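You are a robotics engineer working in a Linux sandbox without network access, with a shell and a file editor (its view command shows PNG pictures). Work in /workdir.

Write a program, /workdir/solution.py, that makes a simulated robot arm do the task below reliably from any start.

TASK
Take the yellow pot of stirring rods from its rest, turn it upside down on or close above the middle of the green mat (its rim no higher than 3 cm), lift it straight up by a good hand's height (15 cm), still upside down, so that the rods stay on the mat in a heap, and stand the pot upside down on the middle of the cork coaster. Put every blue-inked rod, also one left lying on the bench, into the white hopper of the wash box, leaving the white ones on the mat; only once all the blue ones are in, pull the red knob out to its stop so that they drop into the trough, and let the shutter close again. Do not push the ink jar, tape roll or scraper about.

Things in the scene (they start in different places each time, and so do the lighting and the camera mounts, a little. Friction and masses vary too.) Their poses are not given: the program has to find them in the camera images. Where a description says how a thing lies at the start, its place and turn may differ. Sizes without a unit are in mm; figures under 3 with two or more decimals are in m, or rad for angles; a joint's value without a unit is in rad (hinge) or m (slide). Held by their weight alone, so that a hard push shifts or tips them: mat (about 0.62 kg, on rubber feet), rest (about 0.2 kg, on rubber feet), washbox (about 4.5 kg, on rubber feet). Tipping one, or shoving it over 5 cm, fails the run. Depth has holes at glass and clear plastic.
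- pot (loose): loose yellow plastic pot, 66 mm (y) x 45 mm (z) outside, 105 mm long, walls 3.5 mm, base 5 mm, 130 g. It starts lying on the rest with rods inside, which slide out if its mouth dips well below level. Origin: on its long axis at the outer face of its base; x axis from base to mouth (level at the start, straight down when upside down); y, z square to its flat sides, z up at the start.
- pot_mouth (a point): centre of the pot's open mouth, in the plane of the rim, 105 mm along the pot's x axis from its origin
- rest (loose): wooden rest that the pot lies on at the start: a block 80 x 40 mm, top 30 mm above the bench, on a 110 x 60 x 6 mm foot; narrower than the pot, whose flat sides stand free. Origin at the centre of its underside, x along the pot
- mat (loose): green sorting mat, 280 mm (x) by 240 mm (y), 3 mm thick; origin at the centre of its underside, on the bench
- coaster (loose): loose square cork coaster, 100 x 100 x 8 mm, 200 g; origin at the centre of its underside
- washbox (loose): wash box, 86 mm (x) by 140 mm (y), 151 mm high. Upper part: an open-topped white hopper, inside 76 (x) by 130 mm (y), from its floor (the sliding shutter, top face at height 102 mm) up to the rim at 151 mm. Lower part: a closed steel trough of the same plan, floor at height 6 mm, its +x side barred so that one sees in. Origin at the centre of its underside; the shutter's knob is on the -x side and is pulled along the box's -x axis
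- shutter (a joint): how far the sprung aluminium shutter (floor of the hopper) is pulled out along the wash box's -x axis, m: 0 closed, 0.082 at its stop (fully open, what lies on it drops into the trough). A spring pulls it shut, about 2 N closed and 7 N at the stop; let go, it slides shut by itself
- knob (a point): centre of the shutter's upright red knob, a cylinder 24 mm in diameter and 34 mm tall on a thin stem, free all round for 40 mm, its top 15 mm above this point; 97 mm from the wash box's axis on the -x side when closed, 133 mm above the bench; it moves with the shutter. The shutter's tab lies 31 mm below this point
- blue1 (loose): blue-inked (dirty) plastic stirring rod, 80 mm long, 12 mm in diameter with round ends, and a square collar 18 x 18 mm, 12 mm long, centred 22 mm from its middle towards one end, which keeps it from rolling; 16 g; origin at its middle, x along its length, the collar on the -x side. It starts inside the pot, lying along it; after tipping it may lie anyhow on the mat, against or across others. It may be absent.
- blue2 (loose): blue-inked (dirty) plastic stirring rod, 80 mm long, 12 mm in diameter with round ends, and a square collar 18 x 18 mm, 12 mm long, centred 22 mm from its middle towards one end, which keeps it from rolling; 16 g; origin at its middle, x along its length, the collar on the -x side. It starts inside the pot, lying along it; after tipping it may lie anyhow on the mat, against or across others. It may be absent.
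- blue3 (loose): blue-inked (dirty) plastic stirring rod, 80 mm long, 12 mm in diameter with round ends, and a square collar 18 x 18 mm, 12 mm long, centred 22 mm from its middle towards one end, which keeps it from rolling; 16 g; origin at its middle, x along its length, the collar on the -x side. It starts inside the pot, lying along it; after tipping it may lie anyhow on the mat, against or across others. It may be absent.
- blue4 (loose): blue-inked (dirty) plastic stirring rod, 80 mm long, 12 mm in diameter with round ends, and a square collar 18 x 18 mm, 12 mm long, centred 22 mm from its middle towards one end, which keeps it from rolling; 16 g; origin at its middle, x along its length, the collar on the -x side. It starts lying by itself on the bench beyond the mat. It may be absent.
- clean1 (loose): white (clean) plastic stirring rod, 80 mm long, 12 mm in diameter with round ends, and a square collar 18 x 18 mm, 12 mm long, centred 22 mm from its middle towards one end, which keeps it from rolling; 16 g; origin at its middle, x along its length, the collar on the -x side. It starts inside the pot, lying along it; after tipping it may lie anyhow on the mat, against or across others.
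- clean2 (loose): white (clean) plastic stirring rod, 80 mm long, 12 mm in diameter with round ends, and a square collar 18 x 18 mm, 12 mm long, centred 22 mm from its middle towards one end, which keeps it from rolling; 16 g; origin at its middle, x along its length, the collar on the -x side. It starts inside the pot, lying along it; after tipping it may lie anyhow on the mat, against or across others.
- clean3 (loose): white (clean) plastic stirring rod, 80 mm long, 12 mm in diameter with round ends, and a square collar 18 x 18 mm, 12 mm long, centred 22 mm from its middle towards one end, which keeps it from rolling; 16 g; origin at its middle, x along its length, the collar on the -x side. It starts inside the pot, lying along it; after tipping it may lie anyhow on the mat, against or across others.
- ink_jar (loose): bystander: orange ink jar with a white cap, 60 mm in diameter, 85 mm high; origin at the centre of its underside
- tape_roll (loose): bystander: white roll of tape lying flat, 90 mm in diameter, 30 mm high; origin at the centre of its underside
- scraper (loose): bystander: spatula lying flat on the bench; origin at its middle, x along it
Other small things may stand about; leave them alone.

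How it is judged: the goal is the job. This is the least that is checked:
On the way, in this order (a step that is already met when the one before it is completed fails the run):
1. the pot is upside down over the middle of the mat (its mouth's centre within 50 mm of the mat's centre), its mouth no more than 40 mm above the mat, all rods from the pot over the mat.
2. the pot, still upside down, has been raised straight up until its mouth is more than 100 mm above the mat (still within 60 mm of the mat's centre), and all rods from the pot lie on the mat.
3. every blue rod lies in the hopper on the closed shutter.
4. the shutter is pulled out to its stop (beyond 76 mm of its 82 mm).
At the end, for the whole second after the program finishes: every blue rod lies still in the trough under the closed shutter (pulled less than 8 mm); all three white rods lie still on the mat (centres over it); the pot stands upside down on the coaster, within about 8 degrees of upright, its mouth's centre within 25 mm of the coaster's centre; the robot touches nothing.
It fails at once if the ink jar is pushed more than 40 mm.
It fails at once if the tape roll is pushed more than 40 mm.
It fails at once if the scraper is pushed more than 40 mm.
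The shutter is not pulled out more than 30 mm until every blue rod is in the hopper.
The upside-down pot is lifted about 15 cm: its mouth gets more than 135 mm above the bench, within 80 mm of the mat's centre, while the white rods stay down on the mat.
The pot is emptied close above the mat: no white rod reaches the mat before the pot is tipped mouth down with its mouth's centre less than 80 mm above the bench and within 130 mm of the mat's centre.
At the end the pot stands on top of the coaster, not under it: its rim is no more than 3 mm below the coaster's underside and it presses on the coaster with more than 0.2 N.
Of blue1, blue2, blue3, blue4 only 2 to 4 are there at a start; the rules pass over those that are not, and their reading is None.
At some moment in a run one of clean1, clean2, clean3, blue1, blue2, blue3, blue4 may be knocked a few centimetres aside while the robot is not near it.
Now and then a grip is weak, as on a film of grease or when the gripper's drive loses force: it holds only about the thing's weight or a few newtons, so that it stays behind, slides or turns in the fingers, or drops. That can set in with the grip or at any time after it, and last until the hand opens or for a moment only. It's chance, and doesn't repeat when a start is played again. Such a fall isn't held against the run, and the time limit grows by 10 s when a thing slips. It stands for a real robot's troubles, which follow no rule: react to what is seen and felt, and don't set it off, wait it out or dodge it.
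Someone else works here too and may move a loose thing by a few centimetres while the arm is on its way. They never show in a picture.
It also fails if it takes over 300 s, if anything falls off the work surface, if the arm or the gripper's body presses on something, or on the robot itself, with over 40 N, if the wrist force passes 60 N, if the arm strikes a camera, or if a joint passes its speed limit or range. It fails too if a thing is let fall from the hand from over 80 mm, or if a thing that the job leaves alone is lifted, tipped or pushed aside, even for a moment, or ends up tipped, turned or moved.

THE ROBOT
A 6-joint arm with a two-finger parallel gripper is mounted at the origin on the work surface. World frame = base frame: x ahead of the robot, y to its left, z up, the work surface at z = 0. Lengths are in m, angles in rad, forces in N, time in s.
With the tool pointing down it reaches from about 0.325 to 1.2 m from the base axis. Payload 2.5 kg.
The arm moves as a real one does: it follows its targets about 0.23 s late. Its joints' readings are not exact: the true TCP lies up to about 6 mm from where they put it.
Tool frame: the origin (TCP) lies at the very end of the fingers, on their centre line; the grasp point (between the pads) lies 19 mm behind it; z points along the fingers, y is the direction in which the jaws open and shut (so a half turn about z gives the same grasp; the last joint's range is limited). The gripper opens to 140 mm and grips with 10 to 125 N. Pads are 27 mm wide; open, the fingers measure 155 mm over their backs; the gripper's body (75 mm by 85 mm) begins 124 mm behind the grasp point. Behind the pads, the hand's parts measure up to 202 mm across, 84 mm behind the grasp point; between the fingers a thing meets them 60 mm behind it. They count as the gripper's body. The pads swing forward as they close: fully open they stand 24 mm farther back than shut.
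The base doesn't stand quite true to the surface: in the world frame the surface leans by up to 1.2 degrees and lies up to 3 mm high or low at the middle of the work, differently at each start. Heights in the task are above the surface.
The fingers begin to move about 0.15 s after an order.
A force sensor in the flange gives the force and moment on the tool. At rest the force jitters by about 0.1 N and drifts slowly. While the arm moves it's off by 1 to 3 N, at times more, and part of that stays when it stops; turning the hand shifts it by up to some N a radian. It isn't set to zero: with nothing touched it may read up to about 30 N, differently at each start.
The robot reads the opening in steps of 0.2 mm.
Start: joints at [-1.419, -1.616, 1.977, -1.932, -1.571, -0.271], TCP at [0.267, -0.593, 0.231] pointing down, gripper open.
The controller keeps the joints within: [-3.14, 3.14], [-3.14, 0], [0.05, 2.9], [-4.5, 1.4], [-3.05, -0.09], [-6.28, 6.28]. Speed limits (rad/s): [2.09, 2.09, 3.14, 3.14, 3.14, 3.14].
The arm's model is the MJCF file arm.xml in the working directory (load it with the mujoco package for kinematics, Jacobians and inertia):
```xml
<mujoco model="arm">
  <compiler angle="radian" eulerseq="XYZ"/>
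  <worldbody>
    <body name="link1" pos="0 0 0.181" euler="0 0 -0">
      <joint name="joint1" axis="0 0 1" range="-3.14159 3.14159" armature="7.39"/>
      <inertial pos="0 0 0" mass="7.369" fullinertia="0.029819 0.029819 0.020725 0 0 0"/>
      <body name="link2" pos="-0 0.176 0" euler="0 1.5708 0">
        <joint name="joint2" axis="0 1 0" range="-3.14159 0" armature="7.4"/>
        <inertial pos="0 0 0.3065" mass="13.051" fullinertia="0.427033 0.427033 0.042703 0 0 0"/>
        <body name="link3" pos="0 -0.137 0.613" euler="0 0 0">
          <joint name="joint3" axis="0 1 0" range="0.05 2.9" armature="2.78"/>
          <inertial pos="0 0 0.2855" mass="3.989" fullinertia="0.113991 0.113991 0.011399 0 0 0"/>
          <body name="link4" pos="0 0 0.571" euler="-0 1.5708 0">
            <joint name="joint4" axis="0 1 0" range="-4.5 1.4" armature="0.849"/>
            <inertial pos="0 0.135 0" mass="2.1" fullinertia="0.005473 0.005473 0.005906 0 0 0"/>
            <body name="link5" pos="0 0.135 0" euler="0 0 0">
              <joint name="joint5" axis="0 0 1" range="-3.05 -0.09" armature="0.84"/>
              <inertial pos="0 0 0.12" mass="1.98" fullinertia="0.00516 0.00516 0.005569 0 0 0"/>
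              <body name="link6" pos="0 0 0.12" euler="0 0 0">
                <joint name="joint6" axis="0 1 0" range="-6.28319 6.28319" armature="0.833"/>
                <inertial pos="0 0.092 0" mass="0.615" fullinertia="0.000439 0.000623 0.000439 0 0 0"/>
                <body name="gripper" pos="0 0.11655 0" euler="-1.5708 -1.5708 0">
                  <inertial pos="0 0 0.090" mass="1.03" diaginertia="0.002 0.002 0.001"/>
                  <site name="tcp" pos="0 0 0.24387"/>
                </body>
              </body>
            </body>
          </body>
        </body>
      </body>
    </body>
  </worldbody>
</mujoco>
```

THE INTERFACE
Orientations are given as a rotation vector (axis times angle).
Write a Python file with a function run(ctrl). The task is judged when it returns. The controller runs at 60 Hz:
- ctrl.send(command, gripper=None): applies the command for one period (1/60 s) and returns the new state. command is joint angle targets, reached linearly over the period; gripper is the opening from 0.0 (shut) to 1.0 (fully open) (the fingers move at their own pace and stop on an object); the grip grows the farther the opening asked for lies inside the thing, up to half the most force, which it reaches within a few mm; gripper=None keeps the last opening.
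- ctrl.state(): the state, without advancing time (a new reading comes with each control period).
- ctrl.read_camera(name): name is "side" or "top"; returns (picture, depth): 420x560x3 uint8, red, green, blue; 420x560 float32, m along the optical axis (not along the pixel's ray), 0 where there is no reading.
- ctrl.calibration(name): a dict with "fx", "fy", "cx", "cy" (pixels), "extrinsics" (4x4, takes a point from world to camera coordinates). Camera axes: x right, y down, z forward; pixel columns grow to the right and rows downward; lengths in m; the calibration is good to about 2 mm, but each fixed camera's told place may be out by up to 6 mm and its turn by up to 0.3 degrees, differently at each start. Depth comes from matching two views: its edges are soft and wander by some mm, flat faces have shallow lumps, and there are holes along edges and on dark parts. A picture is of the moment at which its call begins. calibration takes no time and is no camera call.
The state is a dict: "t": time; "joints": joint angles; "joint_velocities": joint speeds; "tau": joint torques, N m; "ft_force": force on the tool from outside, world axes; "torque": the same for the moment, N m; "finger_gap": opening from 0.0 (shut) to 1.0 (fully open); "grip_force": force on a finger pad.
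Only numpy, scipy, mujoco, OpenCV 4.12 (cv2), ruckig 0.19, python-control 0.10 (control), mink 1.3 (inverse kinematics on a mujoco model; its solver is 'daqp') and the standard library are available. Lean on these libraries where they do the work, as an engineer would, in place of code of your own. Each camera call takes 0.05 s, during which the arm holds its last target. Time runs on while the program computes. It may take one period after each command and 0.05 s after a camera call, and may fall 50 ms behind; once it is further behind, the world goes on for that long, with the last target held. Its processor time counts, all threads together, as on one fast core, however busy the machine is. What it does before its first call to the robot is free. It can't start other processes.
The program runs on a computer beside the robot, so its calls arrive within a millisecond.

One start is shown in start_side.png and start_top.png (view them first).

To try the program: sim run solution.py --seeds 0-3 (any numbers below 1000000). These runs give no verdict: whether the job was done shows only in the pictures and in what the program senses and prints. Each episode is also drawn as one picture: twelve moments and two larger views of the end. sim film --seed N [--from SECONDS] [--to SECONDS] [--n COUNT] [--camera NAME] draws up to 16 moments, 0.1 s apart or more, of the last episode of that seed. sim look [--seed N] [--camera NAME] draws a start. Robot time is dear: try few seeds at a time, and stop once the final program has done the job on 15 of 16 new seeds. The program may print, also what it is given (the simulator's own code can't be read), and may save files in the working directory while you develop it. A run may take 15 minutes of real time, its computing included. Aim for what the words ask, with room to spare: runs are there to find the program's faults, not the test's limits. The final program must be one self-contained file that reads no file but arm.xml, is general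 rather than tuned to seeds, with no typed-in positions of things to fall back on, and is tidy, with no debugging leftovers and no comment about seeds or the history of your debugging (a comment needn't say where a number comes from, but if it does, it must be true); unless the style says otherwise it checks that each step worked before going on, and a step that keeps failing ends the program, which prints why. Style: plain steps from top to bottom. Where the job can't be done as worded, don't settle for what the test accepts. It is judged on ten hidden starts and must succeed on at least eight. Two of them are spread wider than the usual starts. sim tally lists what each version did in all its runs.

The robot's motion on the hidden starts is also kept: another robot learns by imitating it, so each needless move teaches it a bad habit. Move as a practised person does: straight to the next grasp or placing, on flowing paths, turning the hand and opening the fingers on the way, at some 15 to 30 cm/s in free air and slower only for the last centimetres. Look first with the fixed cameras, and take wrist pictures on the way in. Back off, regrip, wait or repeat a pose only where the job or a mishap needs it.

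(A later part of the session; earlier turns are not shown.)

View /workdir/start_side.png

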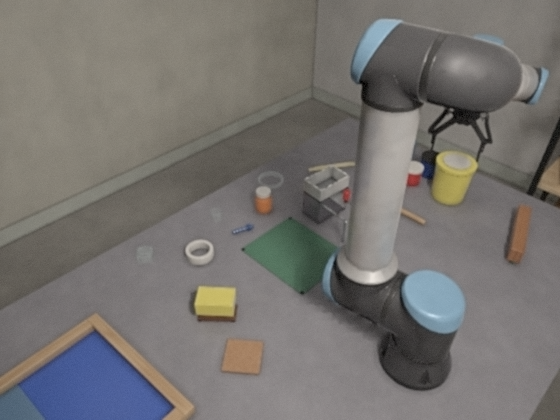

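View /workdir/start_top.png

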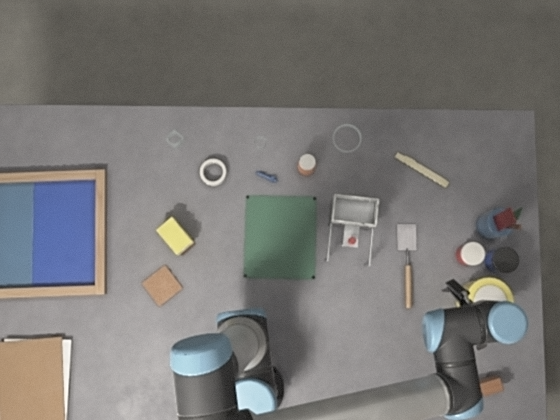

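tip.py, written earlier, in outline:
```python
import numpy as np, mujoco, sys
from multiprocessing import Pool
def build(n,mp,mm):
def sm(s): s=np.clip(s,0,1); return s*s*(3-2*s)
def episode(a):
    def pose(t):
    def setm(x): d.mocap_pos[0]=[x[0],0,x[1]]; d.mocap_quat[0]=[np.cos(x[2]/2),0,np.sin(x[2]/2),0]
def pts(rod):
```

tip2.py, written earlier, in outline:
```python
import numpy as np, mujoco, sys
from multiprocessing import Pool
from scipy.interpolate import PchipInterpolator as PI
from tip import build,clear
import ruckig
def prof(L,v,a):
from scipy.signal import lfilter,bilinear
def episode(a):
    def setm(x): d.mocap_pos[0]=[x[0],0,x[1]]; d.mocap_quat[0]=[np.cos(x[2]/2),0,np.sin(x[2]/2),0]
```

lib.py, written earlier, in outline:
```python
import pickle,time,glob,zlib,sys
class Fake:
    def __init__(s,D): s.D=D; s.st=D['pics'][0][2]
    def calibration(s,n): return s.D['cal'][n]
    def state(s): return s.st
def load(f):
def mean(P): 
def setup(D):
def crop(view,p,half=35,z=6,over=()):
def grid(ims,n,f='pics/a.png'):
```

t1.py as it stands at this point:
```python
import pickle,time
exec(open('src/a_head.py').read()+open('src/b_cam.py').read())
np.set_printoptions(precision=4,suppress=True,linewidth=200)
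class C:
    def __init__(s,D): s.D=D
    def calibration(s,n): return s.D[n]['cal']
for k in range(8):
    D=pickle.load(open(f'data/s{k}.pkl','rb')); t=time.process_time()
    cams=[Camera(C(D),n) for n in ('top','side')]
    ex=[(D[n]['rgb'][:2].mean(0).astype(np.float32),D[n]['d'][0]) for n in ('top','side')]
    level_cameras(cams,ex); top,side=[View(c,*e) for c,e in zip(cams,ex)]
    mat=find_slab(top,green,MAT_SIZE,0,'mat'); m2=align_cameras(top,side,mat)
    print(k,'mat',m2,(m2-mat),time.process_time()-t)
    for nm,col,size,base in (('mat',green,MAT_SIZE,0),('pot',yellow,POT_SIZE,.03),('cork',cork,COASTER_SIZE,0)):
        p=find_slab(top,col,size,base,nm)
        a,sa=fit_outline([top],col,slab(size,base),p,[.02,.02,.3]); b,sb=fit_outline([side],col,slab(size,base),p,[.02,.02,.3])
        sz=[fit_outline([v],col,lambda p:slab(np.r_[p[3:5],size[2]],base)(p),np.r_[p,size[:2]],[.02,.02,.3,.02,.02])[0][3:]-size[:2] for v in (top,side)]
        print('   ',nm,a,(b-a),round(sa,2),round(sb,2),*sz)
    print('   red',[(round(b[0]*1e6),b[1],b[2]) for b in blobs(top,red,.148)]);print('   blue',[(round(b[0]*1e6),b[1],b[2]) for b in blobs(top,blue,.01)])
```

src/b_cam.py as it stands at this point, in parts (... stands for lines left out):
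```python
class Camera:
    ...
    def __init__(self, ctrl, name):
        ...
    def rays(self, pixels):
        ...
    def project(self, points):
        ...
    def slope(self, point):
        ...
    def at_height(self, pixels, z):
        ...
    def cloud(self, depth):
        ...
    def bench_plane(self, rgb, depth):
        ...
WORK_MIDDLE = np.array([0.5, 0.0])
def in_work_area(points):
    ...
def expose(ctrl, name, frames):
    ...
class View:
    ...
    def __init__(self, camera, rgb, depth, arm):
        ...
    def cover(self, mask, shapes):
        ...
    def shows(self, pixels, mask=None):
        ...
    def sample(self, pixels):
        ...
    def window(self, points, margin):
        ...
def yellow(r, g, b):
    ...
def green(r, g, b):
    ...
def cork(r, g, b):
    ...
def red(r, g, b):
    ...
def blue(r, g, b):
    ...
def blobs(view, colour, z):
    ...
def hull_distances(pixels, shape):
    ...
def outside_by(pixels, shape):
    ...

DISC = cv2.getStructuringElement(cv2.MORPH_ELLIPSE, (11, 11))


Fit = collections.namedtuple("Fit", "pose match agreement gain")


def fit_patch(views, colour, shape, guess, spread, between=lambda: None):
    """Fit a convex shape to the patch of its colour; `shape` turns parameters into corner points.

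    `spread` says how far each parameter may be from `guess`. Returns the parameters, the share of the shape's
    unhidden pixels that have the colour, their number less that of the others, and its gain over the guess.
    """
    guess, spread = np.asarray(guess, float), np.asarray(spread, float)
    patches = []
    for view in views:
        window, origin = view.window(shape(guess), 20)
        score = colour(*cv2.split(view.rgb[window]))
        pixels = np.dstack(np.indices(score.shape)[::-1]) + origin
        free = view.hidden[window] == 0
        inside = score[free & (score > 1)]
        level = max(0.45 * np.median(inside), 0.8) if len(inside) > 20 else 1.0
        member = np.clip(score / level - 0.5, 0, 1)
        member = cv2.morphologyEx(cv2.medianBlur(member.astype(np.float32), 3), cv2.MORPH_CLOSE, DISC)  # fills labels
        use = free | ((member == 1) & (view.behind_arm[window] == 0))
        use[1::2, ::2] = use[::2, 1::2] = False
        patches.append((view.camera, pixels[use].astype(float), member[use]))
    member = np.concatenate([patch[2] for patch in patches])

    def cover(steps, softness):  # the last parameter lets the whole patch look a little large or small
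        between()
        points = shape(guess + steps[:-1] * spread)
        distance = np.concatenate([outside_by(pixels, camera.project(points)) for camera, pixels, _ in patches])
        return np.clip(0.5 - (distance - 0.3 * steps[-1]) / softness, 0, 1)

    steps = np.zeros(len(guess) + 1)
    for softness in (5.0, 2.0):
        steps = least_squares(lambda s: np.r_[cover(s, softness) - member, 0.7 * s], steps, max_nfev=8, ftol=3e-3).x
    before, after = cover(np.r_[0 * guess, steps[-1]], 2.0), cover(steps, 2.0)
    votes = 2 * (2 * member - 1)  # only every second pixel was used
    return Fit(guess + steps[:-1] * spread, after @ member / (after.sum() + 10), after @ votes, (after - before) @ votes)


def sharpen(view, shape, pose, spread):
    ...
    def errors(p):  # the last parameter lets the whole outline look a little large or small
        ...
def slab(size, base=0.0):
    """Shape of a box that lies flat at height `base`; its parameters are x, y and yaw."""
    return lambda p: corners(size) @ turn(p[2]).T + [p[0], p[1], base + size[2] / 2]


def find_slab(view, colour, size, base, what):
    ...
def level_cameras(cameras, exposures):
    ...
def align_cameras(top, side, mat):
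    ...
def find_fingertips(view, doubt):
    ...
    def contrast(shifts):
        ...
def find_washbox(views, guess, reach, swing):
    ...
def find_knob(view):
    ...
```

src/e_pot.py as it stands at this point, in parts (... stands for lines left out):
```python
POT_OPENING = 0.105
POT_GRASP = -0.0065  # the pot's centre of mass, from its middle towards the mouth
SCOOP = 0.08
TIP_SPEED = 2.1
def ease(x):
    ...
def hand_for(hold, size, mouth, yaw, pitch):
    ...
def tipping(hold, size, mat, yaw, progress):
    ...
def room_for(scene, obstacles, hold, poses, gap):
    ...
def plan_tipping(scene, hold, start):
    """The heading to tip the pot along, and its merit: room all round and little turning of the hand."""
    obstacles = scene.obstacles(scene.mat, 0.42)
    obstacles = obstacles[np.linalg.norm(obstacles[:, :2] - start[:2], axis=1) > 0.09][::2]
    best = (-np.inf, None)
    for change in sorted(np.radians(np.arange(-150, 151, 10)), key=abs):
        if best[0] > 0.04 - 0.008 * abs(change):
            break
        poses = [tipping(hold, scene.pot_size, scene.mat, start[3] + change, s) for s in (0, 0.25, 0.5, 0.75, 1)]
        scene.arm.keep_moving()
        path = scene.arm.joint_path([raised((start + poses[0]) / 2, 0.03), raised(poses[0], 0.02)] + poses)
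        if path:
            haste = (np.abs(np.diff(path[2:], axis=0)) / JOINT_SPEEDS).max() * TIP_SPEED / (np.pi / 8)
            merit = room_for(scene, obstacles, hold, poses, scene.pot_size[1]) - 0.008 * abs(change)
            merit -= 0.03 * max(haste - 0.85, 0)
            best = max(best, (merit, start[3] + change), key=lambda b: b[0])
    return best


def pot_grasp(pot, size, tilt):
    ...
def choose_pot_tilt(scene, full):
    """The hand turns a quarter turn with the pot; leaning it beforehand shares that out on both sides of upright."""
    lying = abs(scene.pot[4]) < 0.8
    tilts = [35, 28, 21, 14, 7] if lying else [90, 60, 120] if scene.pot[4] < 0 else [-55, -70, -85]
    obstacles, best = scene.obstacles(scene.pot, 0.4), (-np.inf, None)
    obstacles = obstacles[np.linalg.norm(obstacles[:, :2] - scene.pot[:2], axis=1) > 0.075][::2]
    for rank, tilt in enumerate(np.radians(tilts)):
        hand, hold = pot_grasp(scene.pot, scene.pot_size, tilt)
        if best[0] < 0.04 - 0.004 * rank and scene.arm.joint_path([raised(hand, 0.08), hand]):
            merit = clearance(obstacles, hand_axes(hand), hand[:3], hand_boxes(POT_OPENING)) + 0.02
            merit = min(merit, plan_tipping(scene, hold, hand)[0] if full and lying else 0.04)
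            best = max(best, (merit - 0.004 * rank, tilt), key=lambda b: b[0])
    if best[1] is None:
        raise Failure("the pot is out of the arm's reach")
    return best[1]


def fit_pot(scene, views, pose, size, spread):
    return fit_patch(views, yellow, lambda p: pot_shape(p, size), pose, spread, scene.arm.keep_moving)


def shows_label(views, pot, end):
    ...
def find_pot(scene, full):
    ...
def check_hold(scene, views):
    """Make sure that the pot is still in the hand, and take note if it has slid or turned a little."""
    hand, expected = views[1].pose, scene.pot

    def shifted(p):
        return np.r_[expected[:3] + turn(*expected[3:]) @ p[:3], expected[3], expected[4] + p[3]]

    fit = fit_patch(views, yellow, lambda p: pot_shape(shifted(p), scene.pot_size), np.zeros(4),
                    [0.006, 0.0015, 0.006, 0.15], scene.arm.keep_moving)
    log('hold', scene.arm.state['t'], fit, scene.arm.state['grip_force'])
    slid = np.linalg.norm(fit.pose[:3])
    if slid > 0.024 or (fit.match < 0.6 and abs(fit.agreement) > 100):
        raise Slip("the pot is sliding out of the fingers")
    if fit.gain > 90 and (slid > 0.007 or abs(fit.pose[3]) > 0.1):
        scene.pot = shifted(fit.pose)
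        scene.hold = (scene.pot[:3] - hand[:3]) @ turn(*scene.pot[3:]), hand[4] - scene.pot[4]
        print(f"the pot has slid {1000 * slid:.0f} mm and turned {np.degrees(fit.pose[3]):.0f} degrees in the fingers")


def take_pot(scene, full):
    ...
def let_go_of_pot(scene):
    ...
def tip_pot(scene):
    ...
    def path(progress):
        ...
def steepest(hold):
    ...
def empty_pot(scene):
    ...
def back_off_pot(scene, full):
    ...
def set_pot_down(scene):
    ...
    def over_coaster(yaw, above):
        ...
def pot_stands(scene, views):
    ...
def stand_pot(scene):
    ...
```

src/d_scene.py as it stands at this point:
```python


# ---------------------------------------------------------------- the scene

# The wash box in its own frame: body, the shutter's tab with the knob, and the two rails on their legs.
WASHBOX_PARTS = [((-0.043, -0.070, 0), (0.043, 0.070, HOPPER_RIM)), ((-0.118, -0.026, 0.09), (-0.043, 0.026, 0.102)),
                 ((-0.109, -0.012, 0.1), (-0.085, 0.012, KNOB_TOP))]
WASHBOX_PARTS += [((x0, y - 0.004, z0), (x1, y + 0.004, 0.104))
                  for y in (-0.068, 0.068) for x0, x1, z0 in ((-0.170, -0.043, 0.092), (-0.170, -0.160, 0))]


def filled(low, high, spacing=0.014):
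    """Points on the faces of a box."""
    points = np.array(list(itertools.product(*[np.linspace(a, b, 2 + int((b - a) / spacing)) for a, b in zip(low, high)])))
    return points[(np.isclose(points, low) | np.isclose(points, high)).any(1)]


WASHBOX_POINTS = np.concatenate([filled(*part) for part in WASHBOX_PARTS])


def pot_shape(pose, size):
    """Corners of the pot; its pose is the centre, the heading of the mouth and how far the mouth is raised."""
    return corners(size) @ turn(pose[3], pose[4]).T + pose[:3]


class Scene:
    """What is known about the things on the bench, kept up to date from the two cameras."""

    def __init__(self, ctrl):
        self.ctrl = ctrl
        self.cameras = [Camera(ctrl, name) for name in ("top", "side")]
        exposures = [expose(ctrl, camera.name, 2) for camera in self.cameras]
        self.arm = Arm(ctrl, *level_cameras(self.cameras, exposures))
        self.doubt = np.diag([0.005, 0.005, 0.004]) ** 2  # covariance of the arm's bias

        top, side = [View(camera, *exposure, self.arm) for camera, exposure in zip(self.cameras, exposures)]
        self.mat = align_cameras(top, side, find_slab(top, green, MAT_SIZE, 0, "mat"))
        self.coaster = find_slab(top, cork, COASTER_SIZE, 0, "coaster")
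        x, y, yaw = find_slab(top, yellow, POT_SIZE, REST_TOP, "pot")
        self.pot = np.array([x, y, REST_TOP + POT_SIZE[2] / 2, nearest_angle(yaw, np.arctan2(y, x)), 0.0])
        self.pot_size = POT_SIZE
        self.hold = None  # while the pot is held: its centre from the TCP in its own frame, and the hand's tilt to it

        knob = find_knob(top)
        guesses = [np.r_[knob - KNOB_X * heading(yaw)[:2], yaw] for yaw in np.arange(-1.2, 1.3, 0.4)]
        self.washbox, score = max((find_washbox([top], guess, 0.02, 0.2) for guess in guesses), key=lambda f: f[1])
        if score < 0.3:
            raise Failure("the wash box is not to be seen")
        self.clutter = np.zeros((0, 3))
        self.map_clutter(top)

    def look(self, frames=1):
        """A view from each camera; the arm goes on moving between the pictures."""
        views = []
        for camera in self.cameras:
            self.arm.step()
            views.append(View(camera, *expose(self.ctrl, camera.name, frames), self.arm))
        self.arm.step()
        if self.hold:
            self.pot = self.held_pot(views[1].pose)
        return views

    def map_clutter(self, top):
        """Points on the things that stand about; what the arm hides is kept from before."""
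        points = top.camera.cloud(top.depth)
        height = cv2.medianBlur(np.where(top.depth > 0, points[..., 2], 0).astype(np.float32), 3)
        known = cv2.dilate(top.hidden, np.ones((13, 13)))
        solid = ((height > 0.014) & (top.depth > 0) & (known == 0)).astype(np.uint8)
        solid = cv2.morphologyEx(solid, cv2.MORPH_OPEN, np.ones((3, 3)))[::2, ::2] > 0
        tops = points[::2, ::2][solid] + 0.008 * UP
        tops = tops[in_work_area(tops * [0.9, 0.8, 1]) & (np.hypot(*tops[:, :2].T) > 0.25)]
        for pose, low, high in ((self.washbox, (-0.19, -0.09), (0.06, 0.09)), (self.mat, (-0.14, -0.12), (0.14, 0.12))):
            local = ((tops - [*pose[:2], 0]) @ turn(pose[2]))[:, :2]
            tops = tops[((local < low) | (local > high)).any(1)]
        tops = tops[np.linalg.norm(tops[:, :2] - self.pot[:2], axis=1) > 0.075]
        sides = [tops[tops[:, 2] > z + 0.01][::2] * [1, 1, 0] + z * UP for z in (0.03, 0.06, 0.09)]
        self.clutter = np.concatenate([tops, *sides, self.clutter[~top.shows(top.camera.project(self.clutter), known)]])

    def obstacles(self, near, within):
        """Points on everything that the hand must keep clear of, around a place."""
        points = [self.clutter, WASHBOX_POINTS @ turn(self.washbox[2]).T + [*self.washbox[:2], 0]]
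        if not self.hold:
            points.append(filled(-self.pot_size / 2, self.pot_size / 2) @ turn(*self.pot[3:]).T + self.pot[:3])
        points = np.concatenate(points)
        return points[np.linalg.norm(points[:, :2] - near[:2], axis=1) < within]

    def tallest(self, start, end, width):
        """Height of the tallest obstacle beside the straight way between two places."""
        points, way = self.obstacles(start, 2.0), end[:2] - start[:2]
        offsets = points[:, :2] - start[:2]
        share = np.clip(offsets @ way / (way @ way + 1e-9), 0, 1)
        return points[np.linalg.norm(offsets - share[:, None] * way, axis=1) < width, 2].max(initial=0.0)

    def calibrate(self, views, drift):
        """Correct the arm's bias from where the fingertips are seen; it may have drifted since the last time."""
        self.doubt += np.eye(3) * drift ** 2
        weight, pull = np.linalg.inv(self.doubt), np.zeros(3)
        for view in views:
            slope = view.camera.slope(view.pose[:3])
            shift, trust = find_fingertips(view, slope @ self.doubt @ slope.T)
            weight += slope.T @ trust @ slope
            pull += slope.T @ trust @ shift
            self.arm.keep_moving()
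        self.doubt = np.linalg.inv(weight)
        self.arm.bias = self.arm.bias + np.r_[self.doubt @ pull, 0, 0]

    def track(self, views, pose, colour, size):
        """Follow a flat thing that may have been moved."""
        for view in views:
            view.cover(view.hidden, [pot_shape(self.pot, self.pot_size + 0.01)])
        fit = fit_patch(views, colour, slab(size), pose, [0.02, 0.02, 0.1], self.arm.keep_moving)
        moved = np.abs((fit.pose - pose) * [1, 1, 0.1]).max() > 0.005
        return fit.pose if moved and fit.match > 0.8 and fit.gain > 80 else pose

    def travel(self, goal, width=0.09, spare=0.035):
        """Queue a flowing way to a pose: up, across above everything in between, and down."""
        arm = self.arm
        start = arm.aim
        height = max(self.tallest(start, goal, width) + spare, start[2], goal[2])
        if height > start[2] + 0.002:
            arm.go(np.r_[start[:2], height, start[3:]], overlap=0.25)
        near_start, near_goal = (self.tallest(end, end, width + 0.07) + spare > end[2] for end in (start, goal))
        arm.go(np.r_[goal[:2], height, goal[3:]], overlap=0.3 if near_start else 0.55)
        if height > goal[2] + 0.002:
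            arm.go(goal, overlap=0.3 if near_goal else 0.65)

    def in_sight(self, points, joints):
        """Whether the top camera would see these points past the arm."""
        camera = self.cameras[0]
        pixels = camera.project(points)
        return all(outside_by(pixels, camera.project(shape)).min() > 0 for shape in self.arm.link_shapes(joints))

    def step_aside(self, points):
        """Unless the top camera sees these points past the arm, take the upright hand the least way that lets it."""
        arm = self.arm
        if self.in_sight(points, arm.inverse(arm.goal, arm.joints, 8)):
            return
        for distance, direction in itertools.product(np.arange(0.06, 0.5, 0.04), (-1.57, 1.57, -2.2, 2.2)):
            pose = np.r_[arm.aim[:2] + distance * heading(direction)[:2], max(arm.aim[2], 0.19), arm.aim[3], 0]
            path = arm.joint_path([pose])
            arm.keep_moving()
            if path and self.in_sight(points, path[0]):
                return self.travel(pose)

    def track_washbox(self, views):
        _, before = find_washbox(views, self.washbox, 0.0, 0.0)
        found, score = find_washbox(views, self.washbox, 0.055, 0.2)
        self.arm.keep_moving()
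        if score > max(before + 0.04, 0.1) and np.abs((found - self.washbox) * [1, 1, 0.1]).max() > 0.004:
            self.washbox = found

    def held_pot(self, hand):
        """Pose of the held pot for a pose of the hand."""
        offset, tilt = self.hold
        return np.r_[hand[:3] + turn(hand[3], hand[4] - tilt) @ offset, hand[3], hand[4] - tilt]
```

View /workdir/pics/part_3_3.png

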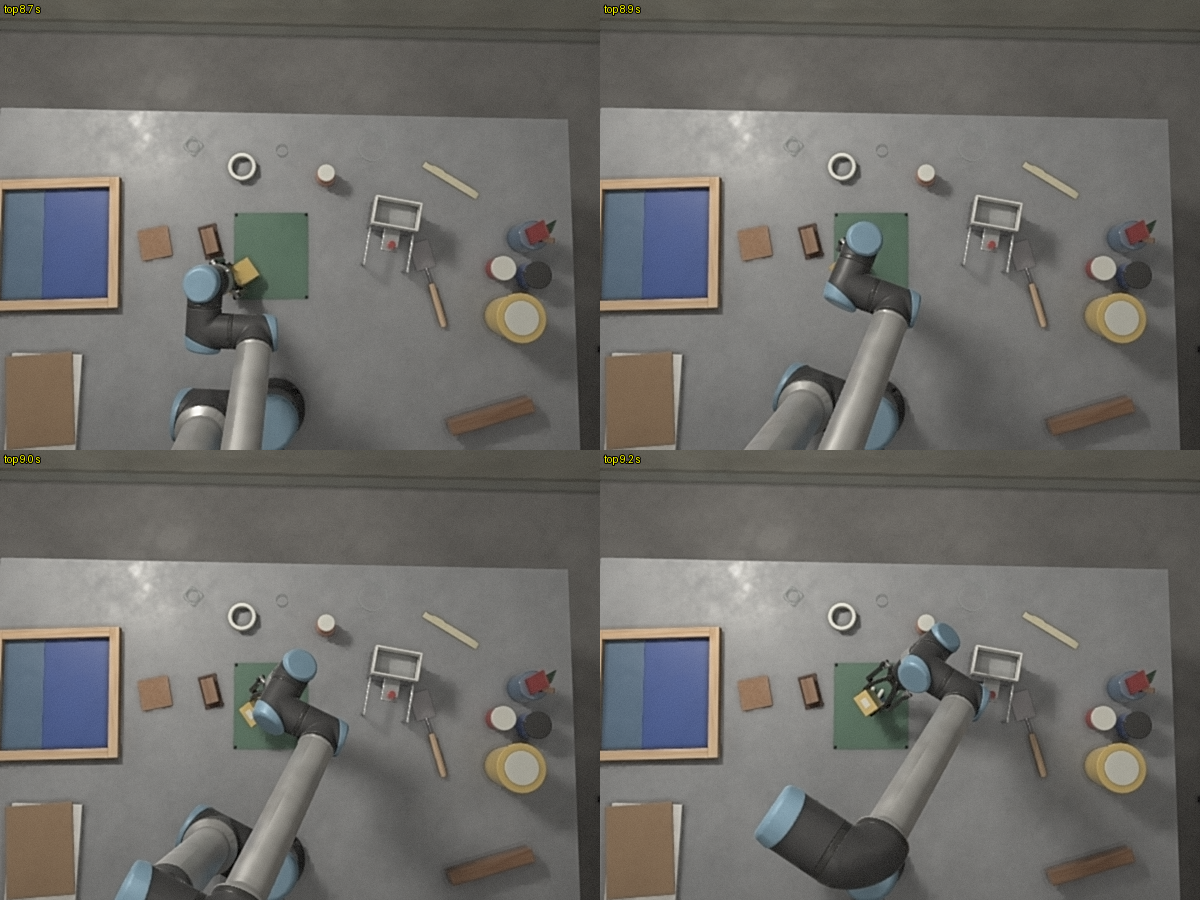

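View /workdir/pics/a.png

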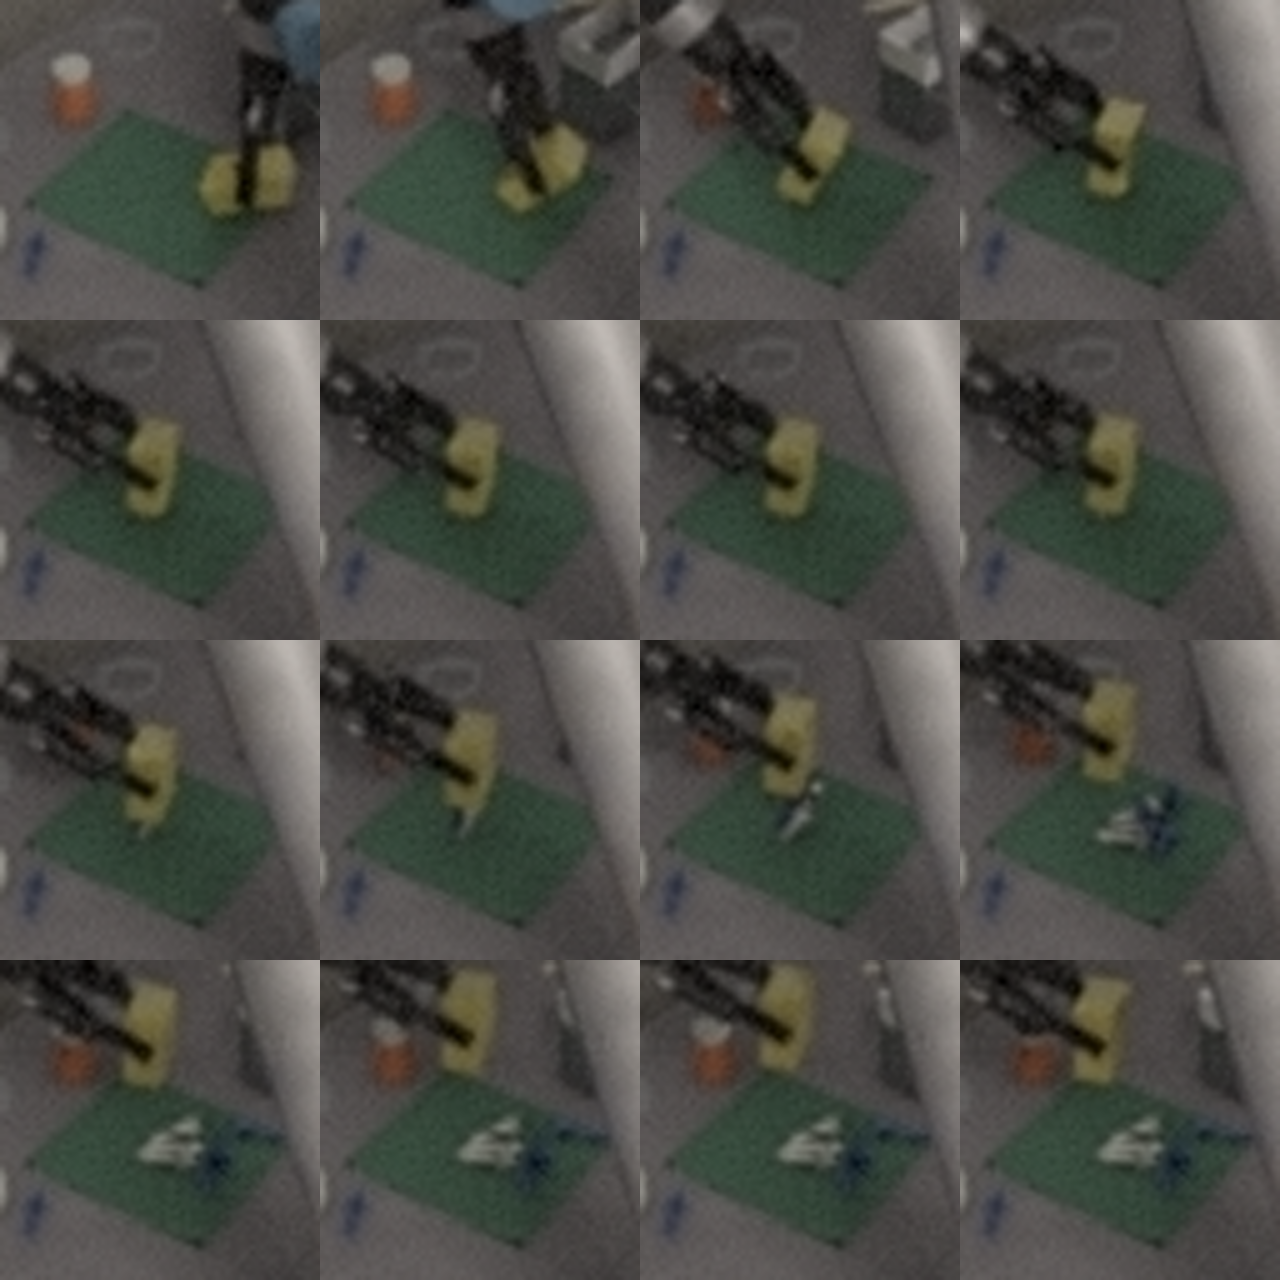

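```bash
cd /workdir; cat > tip5.py <<'E'
import numpy as np, mujoco, sys
from multiprocessing import Pool
from tip import build,clear,sm
from tip2 import prof
from scipy.signal import lfilter,bilinear
from scipy.interpolate import PchipInterpolator as PI
lag=lambda x:x[0]+lfilter(*bilinear([1],[.0855**2,2*1.04*.0855,1],1000),x-x[0],axis=0)
def episode(a):
    seed,(xs,zs,w,vl),fix=a
    r=np.random.default_rng(seed); n=r.choice([4,5,6],p=[.2,.4,.4]); mp=r.uniform(.1,.5); mm=r.uniform(.3,.9); dz=r.uniform(-.0025,.0025); x0=r.uniform(-.057,-.047)
    if fix: mp,mm=fix
    m=build(n,mp,mm); m.dof_frictionloss[6]=.4; d=mujoco.MjData(m)
    th=lag(np.r_[np.zeros(100),prof(np.pi/2,w,7.),np.full(500,np.pi/2)]); K=np.linspace(0,np.pi/2,len(xs))
    X=np.c_[PI(K,xs)(th),PI(K,zs)(th)+.0225*np.cos(th)+dz,th]; n1=len(X)
    X=np.r_[X,X[-1]+lag(np.r_[prof(.13,vl,.9),np.full(600,.13)])[:,None]*[0,1,0]]
    Q=np.c_[np.cos(X[:,2]/2),0*X[:,0],np.sin(X[:,2]/2),0*X[:,0]]; Pp=np.c_[X[:,0],0*X[:,0],X[:,1]]
    d.qpos[:3]=Pp[0]; sl=[0,1,2]+list(3+r.permutation(3))
    for i in range(n):
        j=sl[i]; d.qpos[8+7*i:11+7*i]=d.qpos[:3]+[x0+r.uniform(-.002,.002),(j%3-1)*.0195,-.0098+.0187*(j//3)]
    hist=[];c=np.zeros(6);first=None
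    for k in range(len(X)):
        d.mocap_pos[0]=Pp[k]; d.mocap_quat[0]=Q[k]; mujoco.mj_step(m,d)
        if k%10==0 and k<n1+300:
            f=0
            for i in np.nonzero(d.contact.geom1==0)[0]: mujoco.mj_contactForce(m,d,i,c); f+=c[0]
            hist.append(f)
    H=np.convolve(hist,np.ones(6)/6,'same'); first=np.degrees(X[10*np.argmax(H>8),2]) if H.max()>8 else 0
    P=d.qpos[8:].reshape(-1,7); rods=[(p[:3].copy(),d.xmat[4+i].reshape(3,3)[:,0].copy()) for i,p in enumerate(P)]
    left=list(rods); hard=0
    while len(left)>3:
        cl=[clear(i,left) for i in range(3,len(left))]; hard+=max(cl)<.002; left.pop(3+int(np.argmax(cl)))
    return dict(F=H.max(),first=first,tw=np.degrees(abs(d.qpos[7])),rods=rods,far=max(np.linalg.norm(x[0][:2]) for x in rods),hard=hard,x=np.mean([x[0][0] for x in rods]),high=max(x[0][2] for x in rods))
def mk(F=.08,a0=25,a1=82,lip=.0055,end=.0245,b0=60,vl=.12,w=2.1,ahead=.008):
    K=np.linspace(0,90,19)
    return (ahead+F*(sm((K-a0)/(a1-a0))-1), lip+(end-lip)*sm((K-b0)/(90-b0))+.022*(1-sm(K/30)),w,vl)
def report(p,st,name,N=120):
    R=p.map(episode,[(s+5000,st,None) for s in range(N)]); g=lambda k:np.array([r[k] for r in R])
    print(name,'F>8 %.2f F>35 %.2f tw>7 %.2f tw>18 %.2f far>.105 %.2f hard %.2f x %.3f+-%.3f stuck %d'%((g('F')>8).mean(),(g('F')>35).mean(),(g('tw')>7).mean(),(g('tw')>18).mean(),(g('far')>.105).mean(),(g('hard')>0).mean(),g('x').mean(),g('x').std(),(g('high')>.06).sum()),flush=True)
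if __name__=='__main__':
  with Pool(4) as p:
    for mp in (.05,.1,.15,.2,.3,.4,.6):
      for mm in (.25,.5,.9):
        R=p.map(episode,[(s,mk(),(mp,mm)) for s in range(8)])
        print(mp,mm,*[(k,[round(r[k]*f) for r in R]) for k,f in (('F',1),('first',1),('tw',1),('x',1000))])
E
time python tip5.py
```

```text
0.05 0.25 ('F', [1, 1, 2, 1, 1, 2, 1, 2]) ('first', [0, 0, 0, 0, 0, 0, 0, 0]) ('tw', [0, 0, 0, 0, 0, 0, 0, 0]) ('x', [38, 20, 30, 25, 29, 36, 24, 39])
0.05 0.5 ('F', [1, 2, 10, 1, 2, 1, 2, 1]) ('first', [0, 0, 79, 0, 0, 0, 0, 0]) ('tw', [0, 0, 5, 0, 0, 0, 0, 0]) ('x', [27, 26, 22, 28, 42, 10, -2, 12])
0.05 0.9 ('F', [1, 1, 1, 1, 1, 11, 1, 4]) ('first', [0, 0, 0, 0, 0, 88, 0, 0]) ('tw', [0, 0, 0, 0, 0, 3, 0, 0]) ('x', [24, 5, 26, 23, 42, 20, 23, 1])
0.1 0.25 ('F', [13, 1, 1, 1, 1, 1, 1, 7]) ('first', [66, 0, 0, 0, 0, 0, 0, 0]) ('tw', [2, 0, 0, 0, 0, 0, 0, 0]) ('x', [22, 15, 25, 41, 55, 44, 38, 20])
0.1 0.5 ('F', [7, 6, 1, 1, 10, 9, 1, 2]) ('first', [0, 0, 0, 0, 89, 62, 0, 0]) ('tw', [0, 0, 0, 0, 0, 0, 0, 0]) ('x', [0, 20, 23, 28, 26, -8, 14, -6])
0.1 0.9 ('F', [1, 1, 1, 1, 1, 1, 1, 1]) ('first', [0, 0, 0, 0, 0, 0, 0, 0]) ('tw', [0, 0, 0, 0, 0, 0, 0, 0]) ('x', [10, 40, 31, 29, 33, 23, 29, 30])
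0.15 0.25 ('F', [1, 1, 1, 1, 1, 1, 1, 1]) ('first', [0, 0, 0, 0, 0, 0, 0, 0]) ('tw', [0, 0, 0, 0, 0, 0, 0, 0]) ('x', [39, 23, 40, 68, 50, 36, 47, 68])
0.15 0.5 ('F', [1, 1, 1, 1, 6, 1, 7, 1]) ('first', [0, 0, 0, 0, 0, 0, 0, 0]) ('tw', [0, 0, 0, 0, 1, 0, 2, 0]) ('x', [21, 17, 21, 18, 25, 11, 45, 17])
0.15 0.9 ('F', [1, 12, 1, 1, 1, 1, 1, 1]) ('first', [0, 89, 0, 0, 0, 0, 0, 0]) ('tw', [0, 1, 0, 0, 0, 0, 0, 0]) ('x', [27, 11, 32, 18, 17, 22, 31, 0])
0.2 0.25 ('F', [7, 1, 3, 1, 2, 1, 1, 14]) ('first', [0, 0, 0, 0, 0, 0, 0, 78]) ('tw', [0, 0, 0, 0, 0, 0, 0, 6]) ('x', [56, 73, 22, 70, 39, 34, 54, 69])
0.2 0.5 ('F', [11, 7, 6, 1, 5, 8, 11, 5]) ('first', [58, 0, 0, 0, 0, 59, 85, 0]) ('tw', [4, 1, 1, 0, 0, 2, 4, 0]) ('x', [30, 6, 2, 23, 0, 6, 30, 24])
0.2 0.9 ('F', [1, 1, 1, 1, 1, 1, 1, 2]) ('first', [0, 0, 0, 0, 0, 0, 0, 0]) ('tw', [0, 0, 0, 0, 0, 0, 0, 0]) ('x', [31, 17, 26, 28, 29, 32, 27, 10])
0.3 0.25 ('F', [10, 8, 1, 1, 2, 2, 12, 2]) ('first', [75, 65, 0, 0, 0, 0, 86, 0]) ('tw', [20, 3, 0, 0, 0, 0, 3, 0]) ('x', [37, 30, 34, 33, 25, 34, 40, 35])
0.3 0.5 ('F', [6, 1, 3, 1, 5, 1, 6, 2]) ('first', [0, 0, 0, 0, 0, 0, 0, 0]) ('tw', [1, 0, 0, 0, 0, 0, 1, 0]) ('x', [-7, -11, 15, -29, -33, -14, -3, -37])
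0.3 0.9 ('F', [1, 1, 1, 1, 1, 1, 2, 1]) ('first', [0, 0, 0, 0, 0, 0, 0, 0]) ('tw', [0, 0, 0, 0, 0, 0, 0, 0]) ('x', [36, 17, 24, 32, 10, 9, 25, 29])
0.4 0.25 ('F', [6, 5, 14, 6, 5, 8, 7, 6]) ('first', [0, 0, 85, 0, 0, 59, 0, 0]) ('tw', [2, 0, 4, 1, 1, 1, 3, 0]) ('x', [-15, -9, -9, 5, -17, -17, -22, -17])
0.4 0.5 ('F', [1, 1, 1, 1, 1, 1, 1, 1]) ('first', [0, 0, 0, 0, 0, 0, 0, 0]) ('tw', [0, 0, 0, 0, 0, 0, 0, 0]) ('x', [-39, -10, -13, 14, -40, -43, -25, -46])
0.4 0.9 ('F', [1, 1, 1, 1, 1, 1, 1, 1]) ('first', [0, 0, 0, 0, 0, 0, 0, 0]) ('tw', [0, 0, 0, 0, 0, 0, 0, 0]) ('x', [36, 19, 27, 23, 18, 54, 17, 35])
0.6 0.25 ('F', [1, 1, 1, 1, 1, 2, 1, 1]) ('first', [0, 0, 0, 0, 0, 0, 0, 0]) ('tw', [0, 0, 0, 0, 0, 0, 0, 0]) ('x', [-17, 40, -26, 36, 41, 42, -19, -17])
0.6 0.5 ('F', [1, 1, 1, 1, 1, 2, 1, 1]) ('first', [0, 0, 0, 0, 0, 0, 0, 0]) ('tw', [0, 0, 0, 0, 0, 0, 0, 0]) ('x', [-17, 40, -26, 36, 41, 42, -19, -17])
0.6 0.9 ('F', [1, 2, 1, 1, 2, 3, 1, 1]) ('first', [0, 0, 0, 0, 0, 0, 0, 0]) ('tw', [0, 0, 0, 0, 0, 0, 0, 0]) ('x', [-15, 25, 20, 36, 42, 3, 8, 33])

real	0m18.216s
user	0m57.012s
sys	0m0.168s
```

```bash
cd /workdir; python - <<'E'
s=open('src/b_cam.py').read()
s=s.replace("def fit_patch(views, colour, shape, guess, spread, between=lambda: None):","def fit_patch(views, colour, shape, guess, spread, between=lambda: None):")
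s=s.replace("`shape` turns parameters into corner points.\n","`shape` gives its corners for parameters and a view.\n")
s=s.replace("view.window(shape(guess), 20)","view.window(shape(guess, view), 20)").replace("patches.append((view.camera, pixels","patches.append((view, pixels")
s=s.replace('''        points = shape(guess + steps[:-1] * spread)
        distance = np.concatenate([outside_by(pixels, camera.project(points)) for camera, pixels, _ in patches])''','''        pose = guess + steps[:-1] * spread
        distance = np.concatenate([outside_by(pixels, view.camera.project(shape(pose, view))) for view, pixels, _ in patches])''')
s=s.replace("    return lambda p: corners(size)","    return lambda p, view=None: corners(size)")
open('src/b_cam.py','w').write(s)
s=open('src/e_pot.py').read()
s=s.replace("lambda p: pot_shape(p, size), pose","lambda p, _: pot_shape(p, size), pose")
s=s.replace('''    hand, expected = views[1].pose, scene.pot

    def shifted(p):
''','''    def shifted(p, view):
        expected = scene.held_pot(view.pose)
''').replace("lambda p: pot_shape(shifted(p), scene.pot_size)","lambda p, view: pot_shape(shifted(p, view), scene.pot_size)").replace("        scene.pot = shifted(fit.pose)\n","        hand, scene.pot = views[1].pose, shifted(fit.pose, views[1])\n")
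s=s.replace('''    obstacles = scene.obstacles(scene.mat, 0.42)
    obstacles = obstacles[np.linalg.norm(obstacles[:, :2] - start[:2], axis=1) > 0.09][::2]
''','''    obstacles = scene.obstacles(scene.mat, 0.42, pot=False)[::2]
''').replace("scene.obstacles(scene.pot, 0.4), (-np.inf","scene.obstacles(scene.pot, 0.4, pot=False), (-np.inf")
open('src/e_pot.py','w').write(s)
s=open('src/d_scene.py').read()
s=s.replace("def obstacles(self, near, within):","def obstacles(self, near, within, pot=True):").replace("        if not self.hold:\n            points.append","        if pot and not self.hold:\n            points.append")
a=s.index("        for pose, low, high in ((self.washbox"); b=s.index("        sides = [")
s=s[:a]+'''        for pose, low, high in ((self.washbox, (-0.19, -0.09), (0.06, 0.09)), (self.mat, (-0.14, -0.12), (0.14, 0.12)),
                                (self.coaster, (-0.06, -0.06), (0.06, 0.06)), (self.pot[[0, 1, 3]], (-0.07, -0.05), (0.07, 0.05))):
            local = ((tops - [*pose[:2], 0]) @ turn(pose[2]))[:, :2]
            tops = tops[((local < low) | (local > high)).any(1)]
'''+s[b:]
s=s.replace("        self.clutter = np.zeros((0, 3))\n        self.map_clutter(top)","        self.clutter = np.zeros((0, 3))\n        self.map_clutter(top)\n        rest = filled((-0.045, -0.025, REST_TOP - 0.001), (0.045, 0.025, REST_TOP)) @ turn(yaw).T + [x, y, 0]\n        self.clutter = np.concatenate([self.clutter, rest])")
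open('src/d_scene.py','w').write(s)
E
cat > src/x5.py <<'E'

def job(ctrl):
    sc=Scene(ctrl); arm=sc.arm
    take_pot(sc,True); arm.go(raised(arm.aim,.04),.15)
    def P(dip): return hand_for(sc.hold,POT_SIZE,np.r_[sc.mat[:2]+[.03,.02],.003+.028+.0225*np.cos(dip)],1.1,-dip)
    arm.go(np.r_[P(0)[:2],arm.aim[2],P(0)[3:]],.25); arm.go(P(0)); arm.settle()
    for d in (0,5,8,11,14,17,20,23,26,30,34):
        arm.go(P(np.radians(d)),.1); arm.settle(); arm.wait(.15); ctrl.tag=str(d); v=sc.look()
        if d==0: check_hold(sc,v)
def run(ctrl):
    np.set_printoptions(precision=4,suppress=True,linewidth=200,legacy='1.25')
    r=Rec(ctrl)
    try: job(r)
    finally: r.save('x5')
E
cat src/[a-g]_*.py src/rec.py src/x5.py > exp.py; sim run exp.py --seeds 0,2,3; cat > t12.py <<'E'
from lib import *
hp=[]
for f in sorted(glob.glob('data/x5_*')):
    D=load(f); cams,arm,mat,_=setup(D)
    for c in cams:
      for p in D['pics']:
        if p[1] and p[0]==c.name: arm.state=p[2]; im=crop(View(c,p[3].astype(np.float32),p[4],arm),np.r_[mat[:2]+[.035,.03],0.02],28,3); cv2.putText(im,p[1],(2,14),0,.5,(0,0,255)); hp.append(im)
grid(hp,11)
E
python t12.py
```

View /workdir/pics/a.png

```text
seed 0: ran (19.25 s, 0.15 s of it while the program computed)
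  peaks (forces smoothed over 0.04 s; joint_speed as a share of its limit): {'wrist_N': 3.31, 'joint_speed': 0.5}
  printed:
    pot 35.0 [-0.0018 -0.0038 -0.0004 -0.0051 -0.0001] (0.9535712798475399, 1654.3425825370632, 47.002487623171774) bias [-0.007   0.0042 -0.0025  0.      0.    ] [0.0013 0.001  0.0019]
    hold 9.0833 Fit(pose=array([-0.0015, -0.0029,  0.0025, -0.0525]), match=0.9619608205917541, agreement=1635.9759899878939, gain=59.43590592893033) 37.68023908138275
    saved x5 7326
seed 2: ran (19.35 s, 0.15 s of it while the program computed)
  peaks (forces smoothed over 0.04 s; joint_speed as a share of its limit): {'wrist_N': 5.56, 'joint_speed': 0.39}; upsets: ['mat was moved 19 mm at 7.0 s']
  printed:
    pot 7.0 [-0.0006 -0.0031 -0.0001  0.0183  0.    ] (0.9222024454151173, 933.3043868776608, 25.50507619530081) bias [ 0.0055  0.007  -0.      0.      0.    ] [0.0024 0.0021 0.0032]
    hold 9.1833 Fit(pose=array([-0.0005, -0.0024,  0.0034, -0.0633]), match=0.9466651773139657, agreement=925.4383360607773, gain=33.29745179816664) 35.14180898666382
    saved x5 14462
seed 3: ran (18.62 s, 0.14 s of it while the program computed)
  peaks (forces smoothed over 0.04 s; joint_speed as a share of its limit): {'wrist_N': 4.75, 'joint_speed': 0.64}; upsets: ['mat was moved 25 mm at 2.2 s']
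  printed:
    pot 35.0 [ 0.0001 -0.0028  0.0002  0.0089  0.0001] (0.9422371028041268, 1559.520219920447, 26.83020288068908) bias [-0.0042 -0.0019 -0.0003  0.      0.    ] [0.0016 0.0009 0.0019]
    hold 8.7083 Fit(pose=array([-0.002 , -0.0031,  0.0062, -0.0714]), match=0.9571498580067719, agreement=1513.518757075585, gain=102.01379116511907) 36.99075937271118
    the pot has slid 7 mm and turned -4 degrees in the fingers
    saved x5 23350
seed 0 drawn, picture: /workdir/pics/film_28_0.png
seed 2 drawn, picture: /workdir/pics/film_28_2.png
seed 3 drawn, picture: /workdir/pics/film_28_3.png
3 run
```

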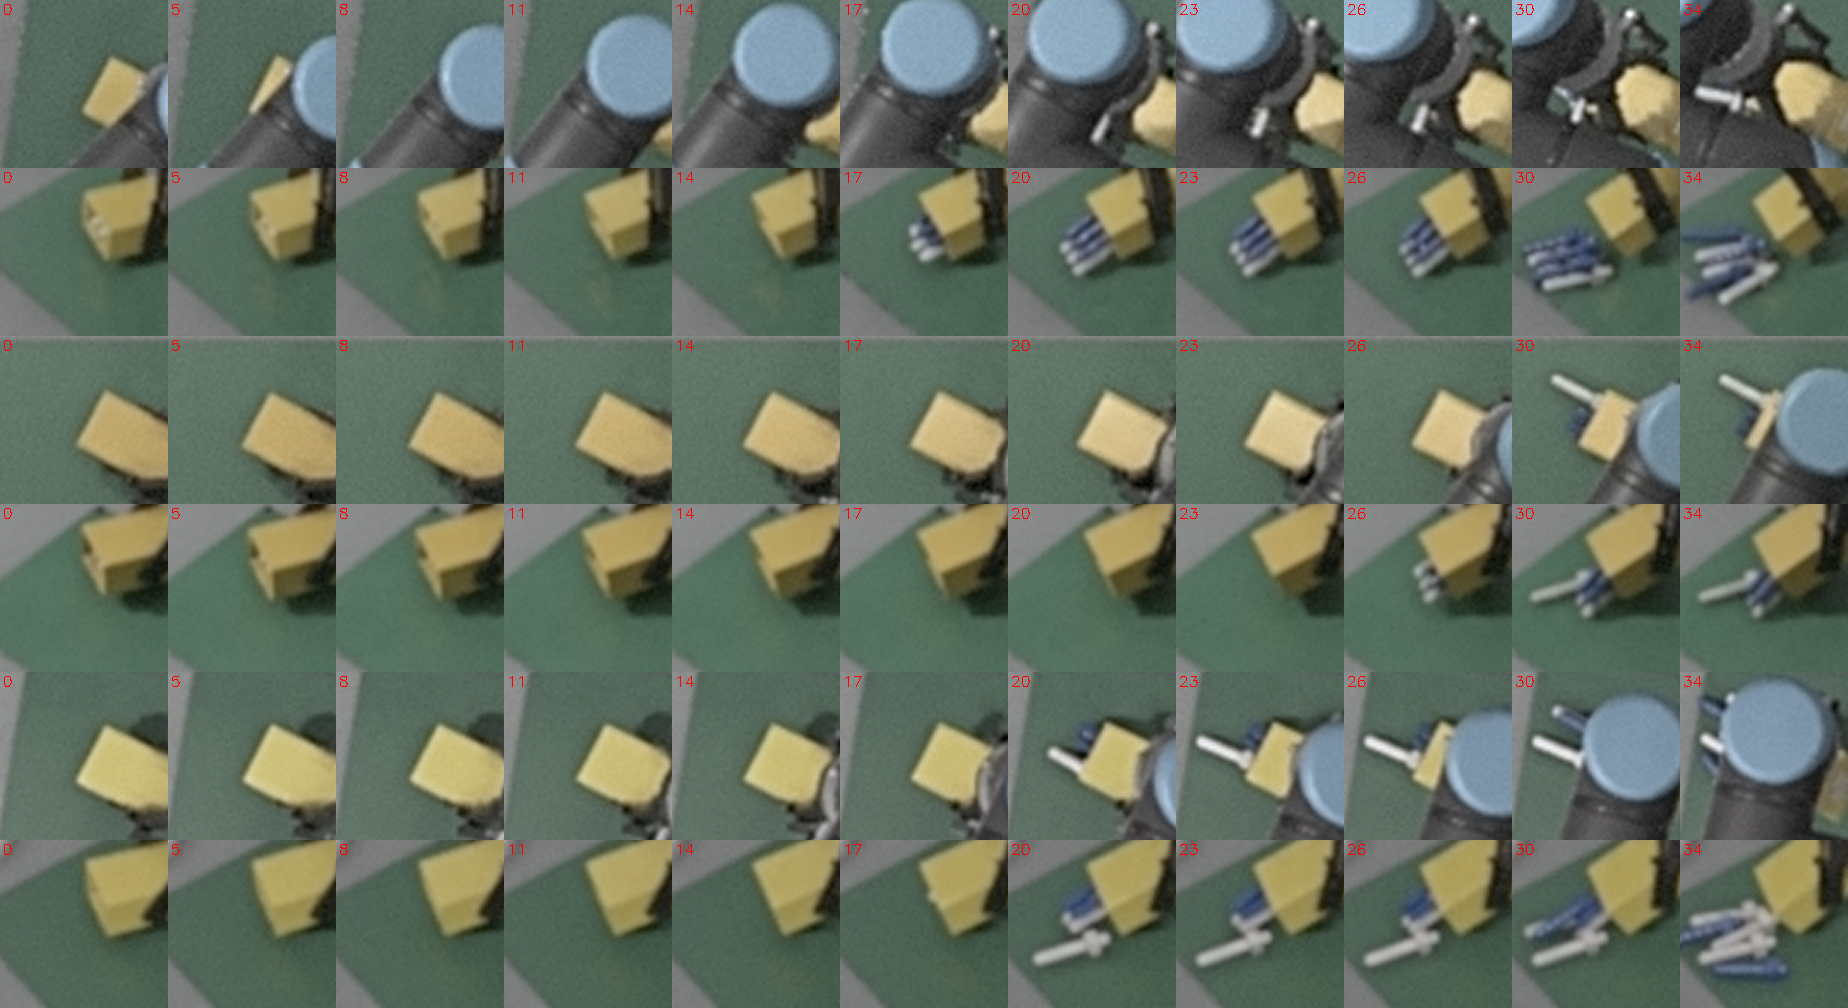

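```bash
cd /workdir; sed -i 's/mp=r.uniform(.1,.5); mm=r.uniform(.3,.9); dz=r.uniform(-.0025,.0025); x0=r.uniform(-.057,-.047)/mp=r.uniform(.2,.5); mm=mp; dz=r.uniform(-.003,.003); x0=r.uniform(-.052,-.046)/' tip5.py; cat > tip6.py <<'E'
from tip5 import *
if __name__=='__main__':
  with Pool(4) as p:
    for kw in [{},dict(lip=.0085,end=.027),dict(F=.11),dict(F=.11,a0=10),dict(F=.14,a0=10),dict(F=.1,a0=10,a1=65),dict(F=.08,a0=10,a1=55),dict(F=.05),dict(F=0),dict(F=-.03,lip=.02,b0=20),dict(F=-.06,lip=.025,b0=20,ahead=-.04,w=1),dict(lip=.0035),dict(b0=45),dict(vl=.06),dict(w=2.5)]:
        report(p,mk(**kw),kw,100)
E
time python tip6.py
```

```text
{} F>8 0.29 F>35 0.00 tw>7 0.18 tw>18 0.08 far>.105 0.26 hard 0.44 x 0.030+-0.037 stuck 0
{'lip': 0.0085, 'end': 0.027} F>8 0.13 F>35 0.01 tw>7 0.09 tw>18 0.02 far>.105 0.26 hard 0.49 x 0.033+-0.035 stuck 0
{'F': 0.11} F>8 0.29 F>35 0.00 tw>7 0.13 tw>18 0.06 far>.105 0.26 hard 0.41 x 0.029+-0.038 stuck 0
{'F': 0.11, 'a0': 10} F>8 0.43 F>35 0.00 tw>7 0.28 tw>18 0.03 far>.105 0.28 hard 0.48 x 0.034+-0.041 stuck 3
{'F': 0.14, 'a0': 10} F>8 0.36 F>35 0.00 tw>7 0.22 tw>18 0.02 far>.105 0.25 hard 0.47 x 0.033+-0.040 stuck 0
{'F': 0.1, 'a0': 10, 'a1': 65} F>8 0.53 F>35 0.00 tw>7 0.36 tw>18 0.12 far>.105 0.27 hard 0.61 x 0.041+-0.043 stuck 0
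{'F': 0.08, 'a0': 10, 'a1': 55} F>8 0.67 F>35 0.00 tw>7 0.73 tw>18 0.23 far>.105 0.31 hard 0.59 x 0.045+-0.034 stuck 0
{'F': 0.05} F>8 0.34 F>35 0.00 tw>7 0.20 tw>18 0.07 far>.105 0.26 hard 0.44 x 0.030+-0.035 stuck 2
{'F': 0} F>8 0.57 F>35 0.01 tw>7 0.44 tw>18 0.10 far>.105 0.31 hard 0.44 x 0.043+-0.030 stuck 2
{'F': -0.03, 'lip': 0.02, 'b0': 20} F>8 0.45 F>35 0.04 tw>7 0.32 tw>18 0.05 far>.105 0.53 hard 0.41 x 0.057+-0.033 stuck 0
{'F': -0.06, 'lip': 0.025, 'b0': 20, 'ahead': -0.04, 'w': 1} F>8 0.18 F>35 0.09 tw>7 0.09 tw>18 0.03 far>.105 0.28 hard 0.37 x 0.043+-0.027 stuck 0
{'lip': 0.0035} F>8 0.34 F>35 0.00 tw>7 0.16 tw>18 0.04 far>.105 0.26 hard 0.44 x 0.027+-0.036 stuck 0
{'b0': 45} F>8 0.12 F>35 0.00 tw>7 0.09 tw>18 0.03 far>.105 0.25 hard 0.49 x 0.031+-0.036 stuck 0
{'vl': 0.06} F>8 0.29 F>35 0.00 tw>7 0.18 tw>18 0.08 far>.105 0.26 hard 0.41 x 0.030+-0.035 stuck 0
{'w': 2.5} F>8 0.33 F>35 0.00 tw>7 0.14 tw>18 0.05 far>.105 0.26 hard 0.41 x 0.026+-0.038 stuck 0

real	1m27.236s
user	5m11.680s
sys	0m0.218s
```

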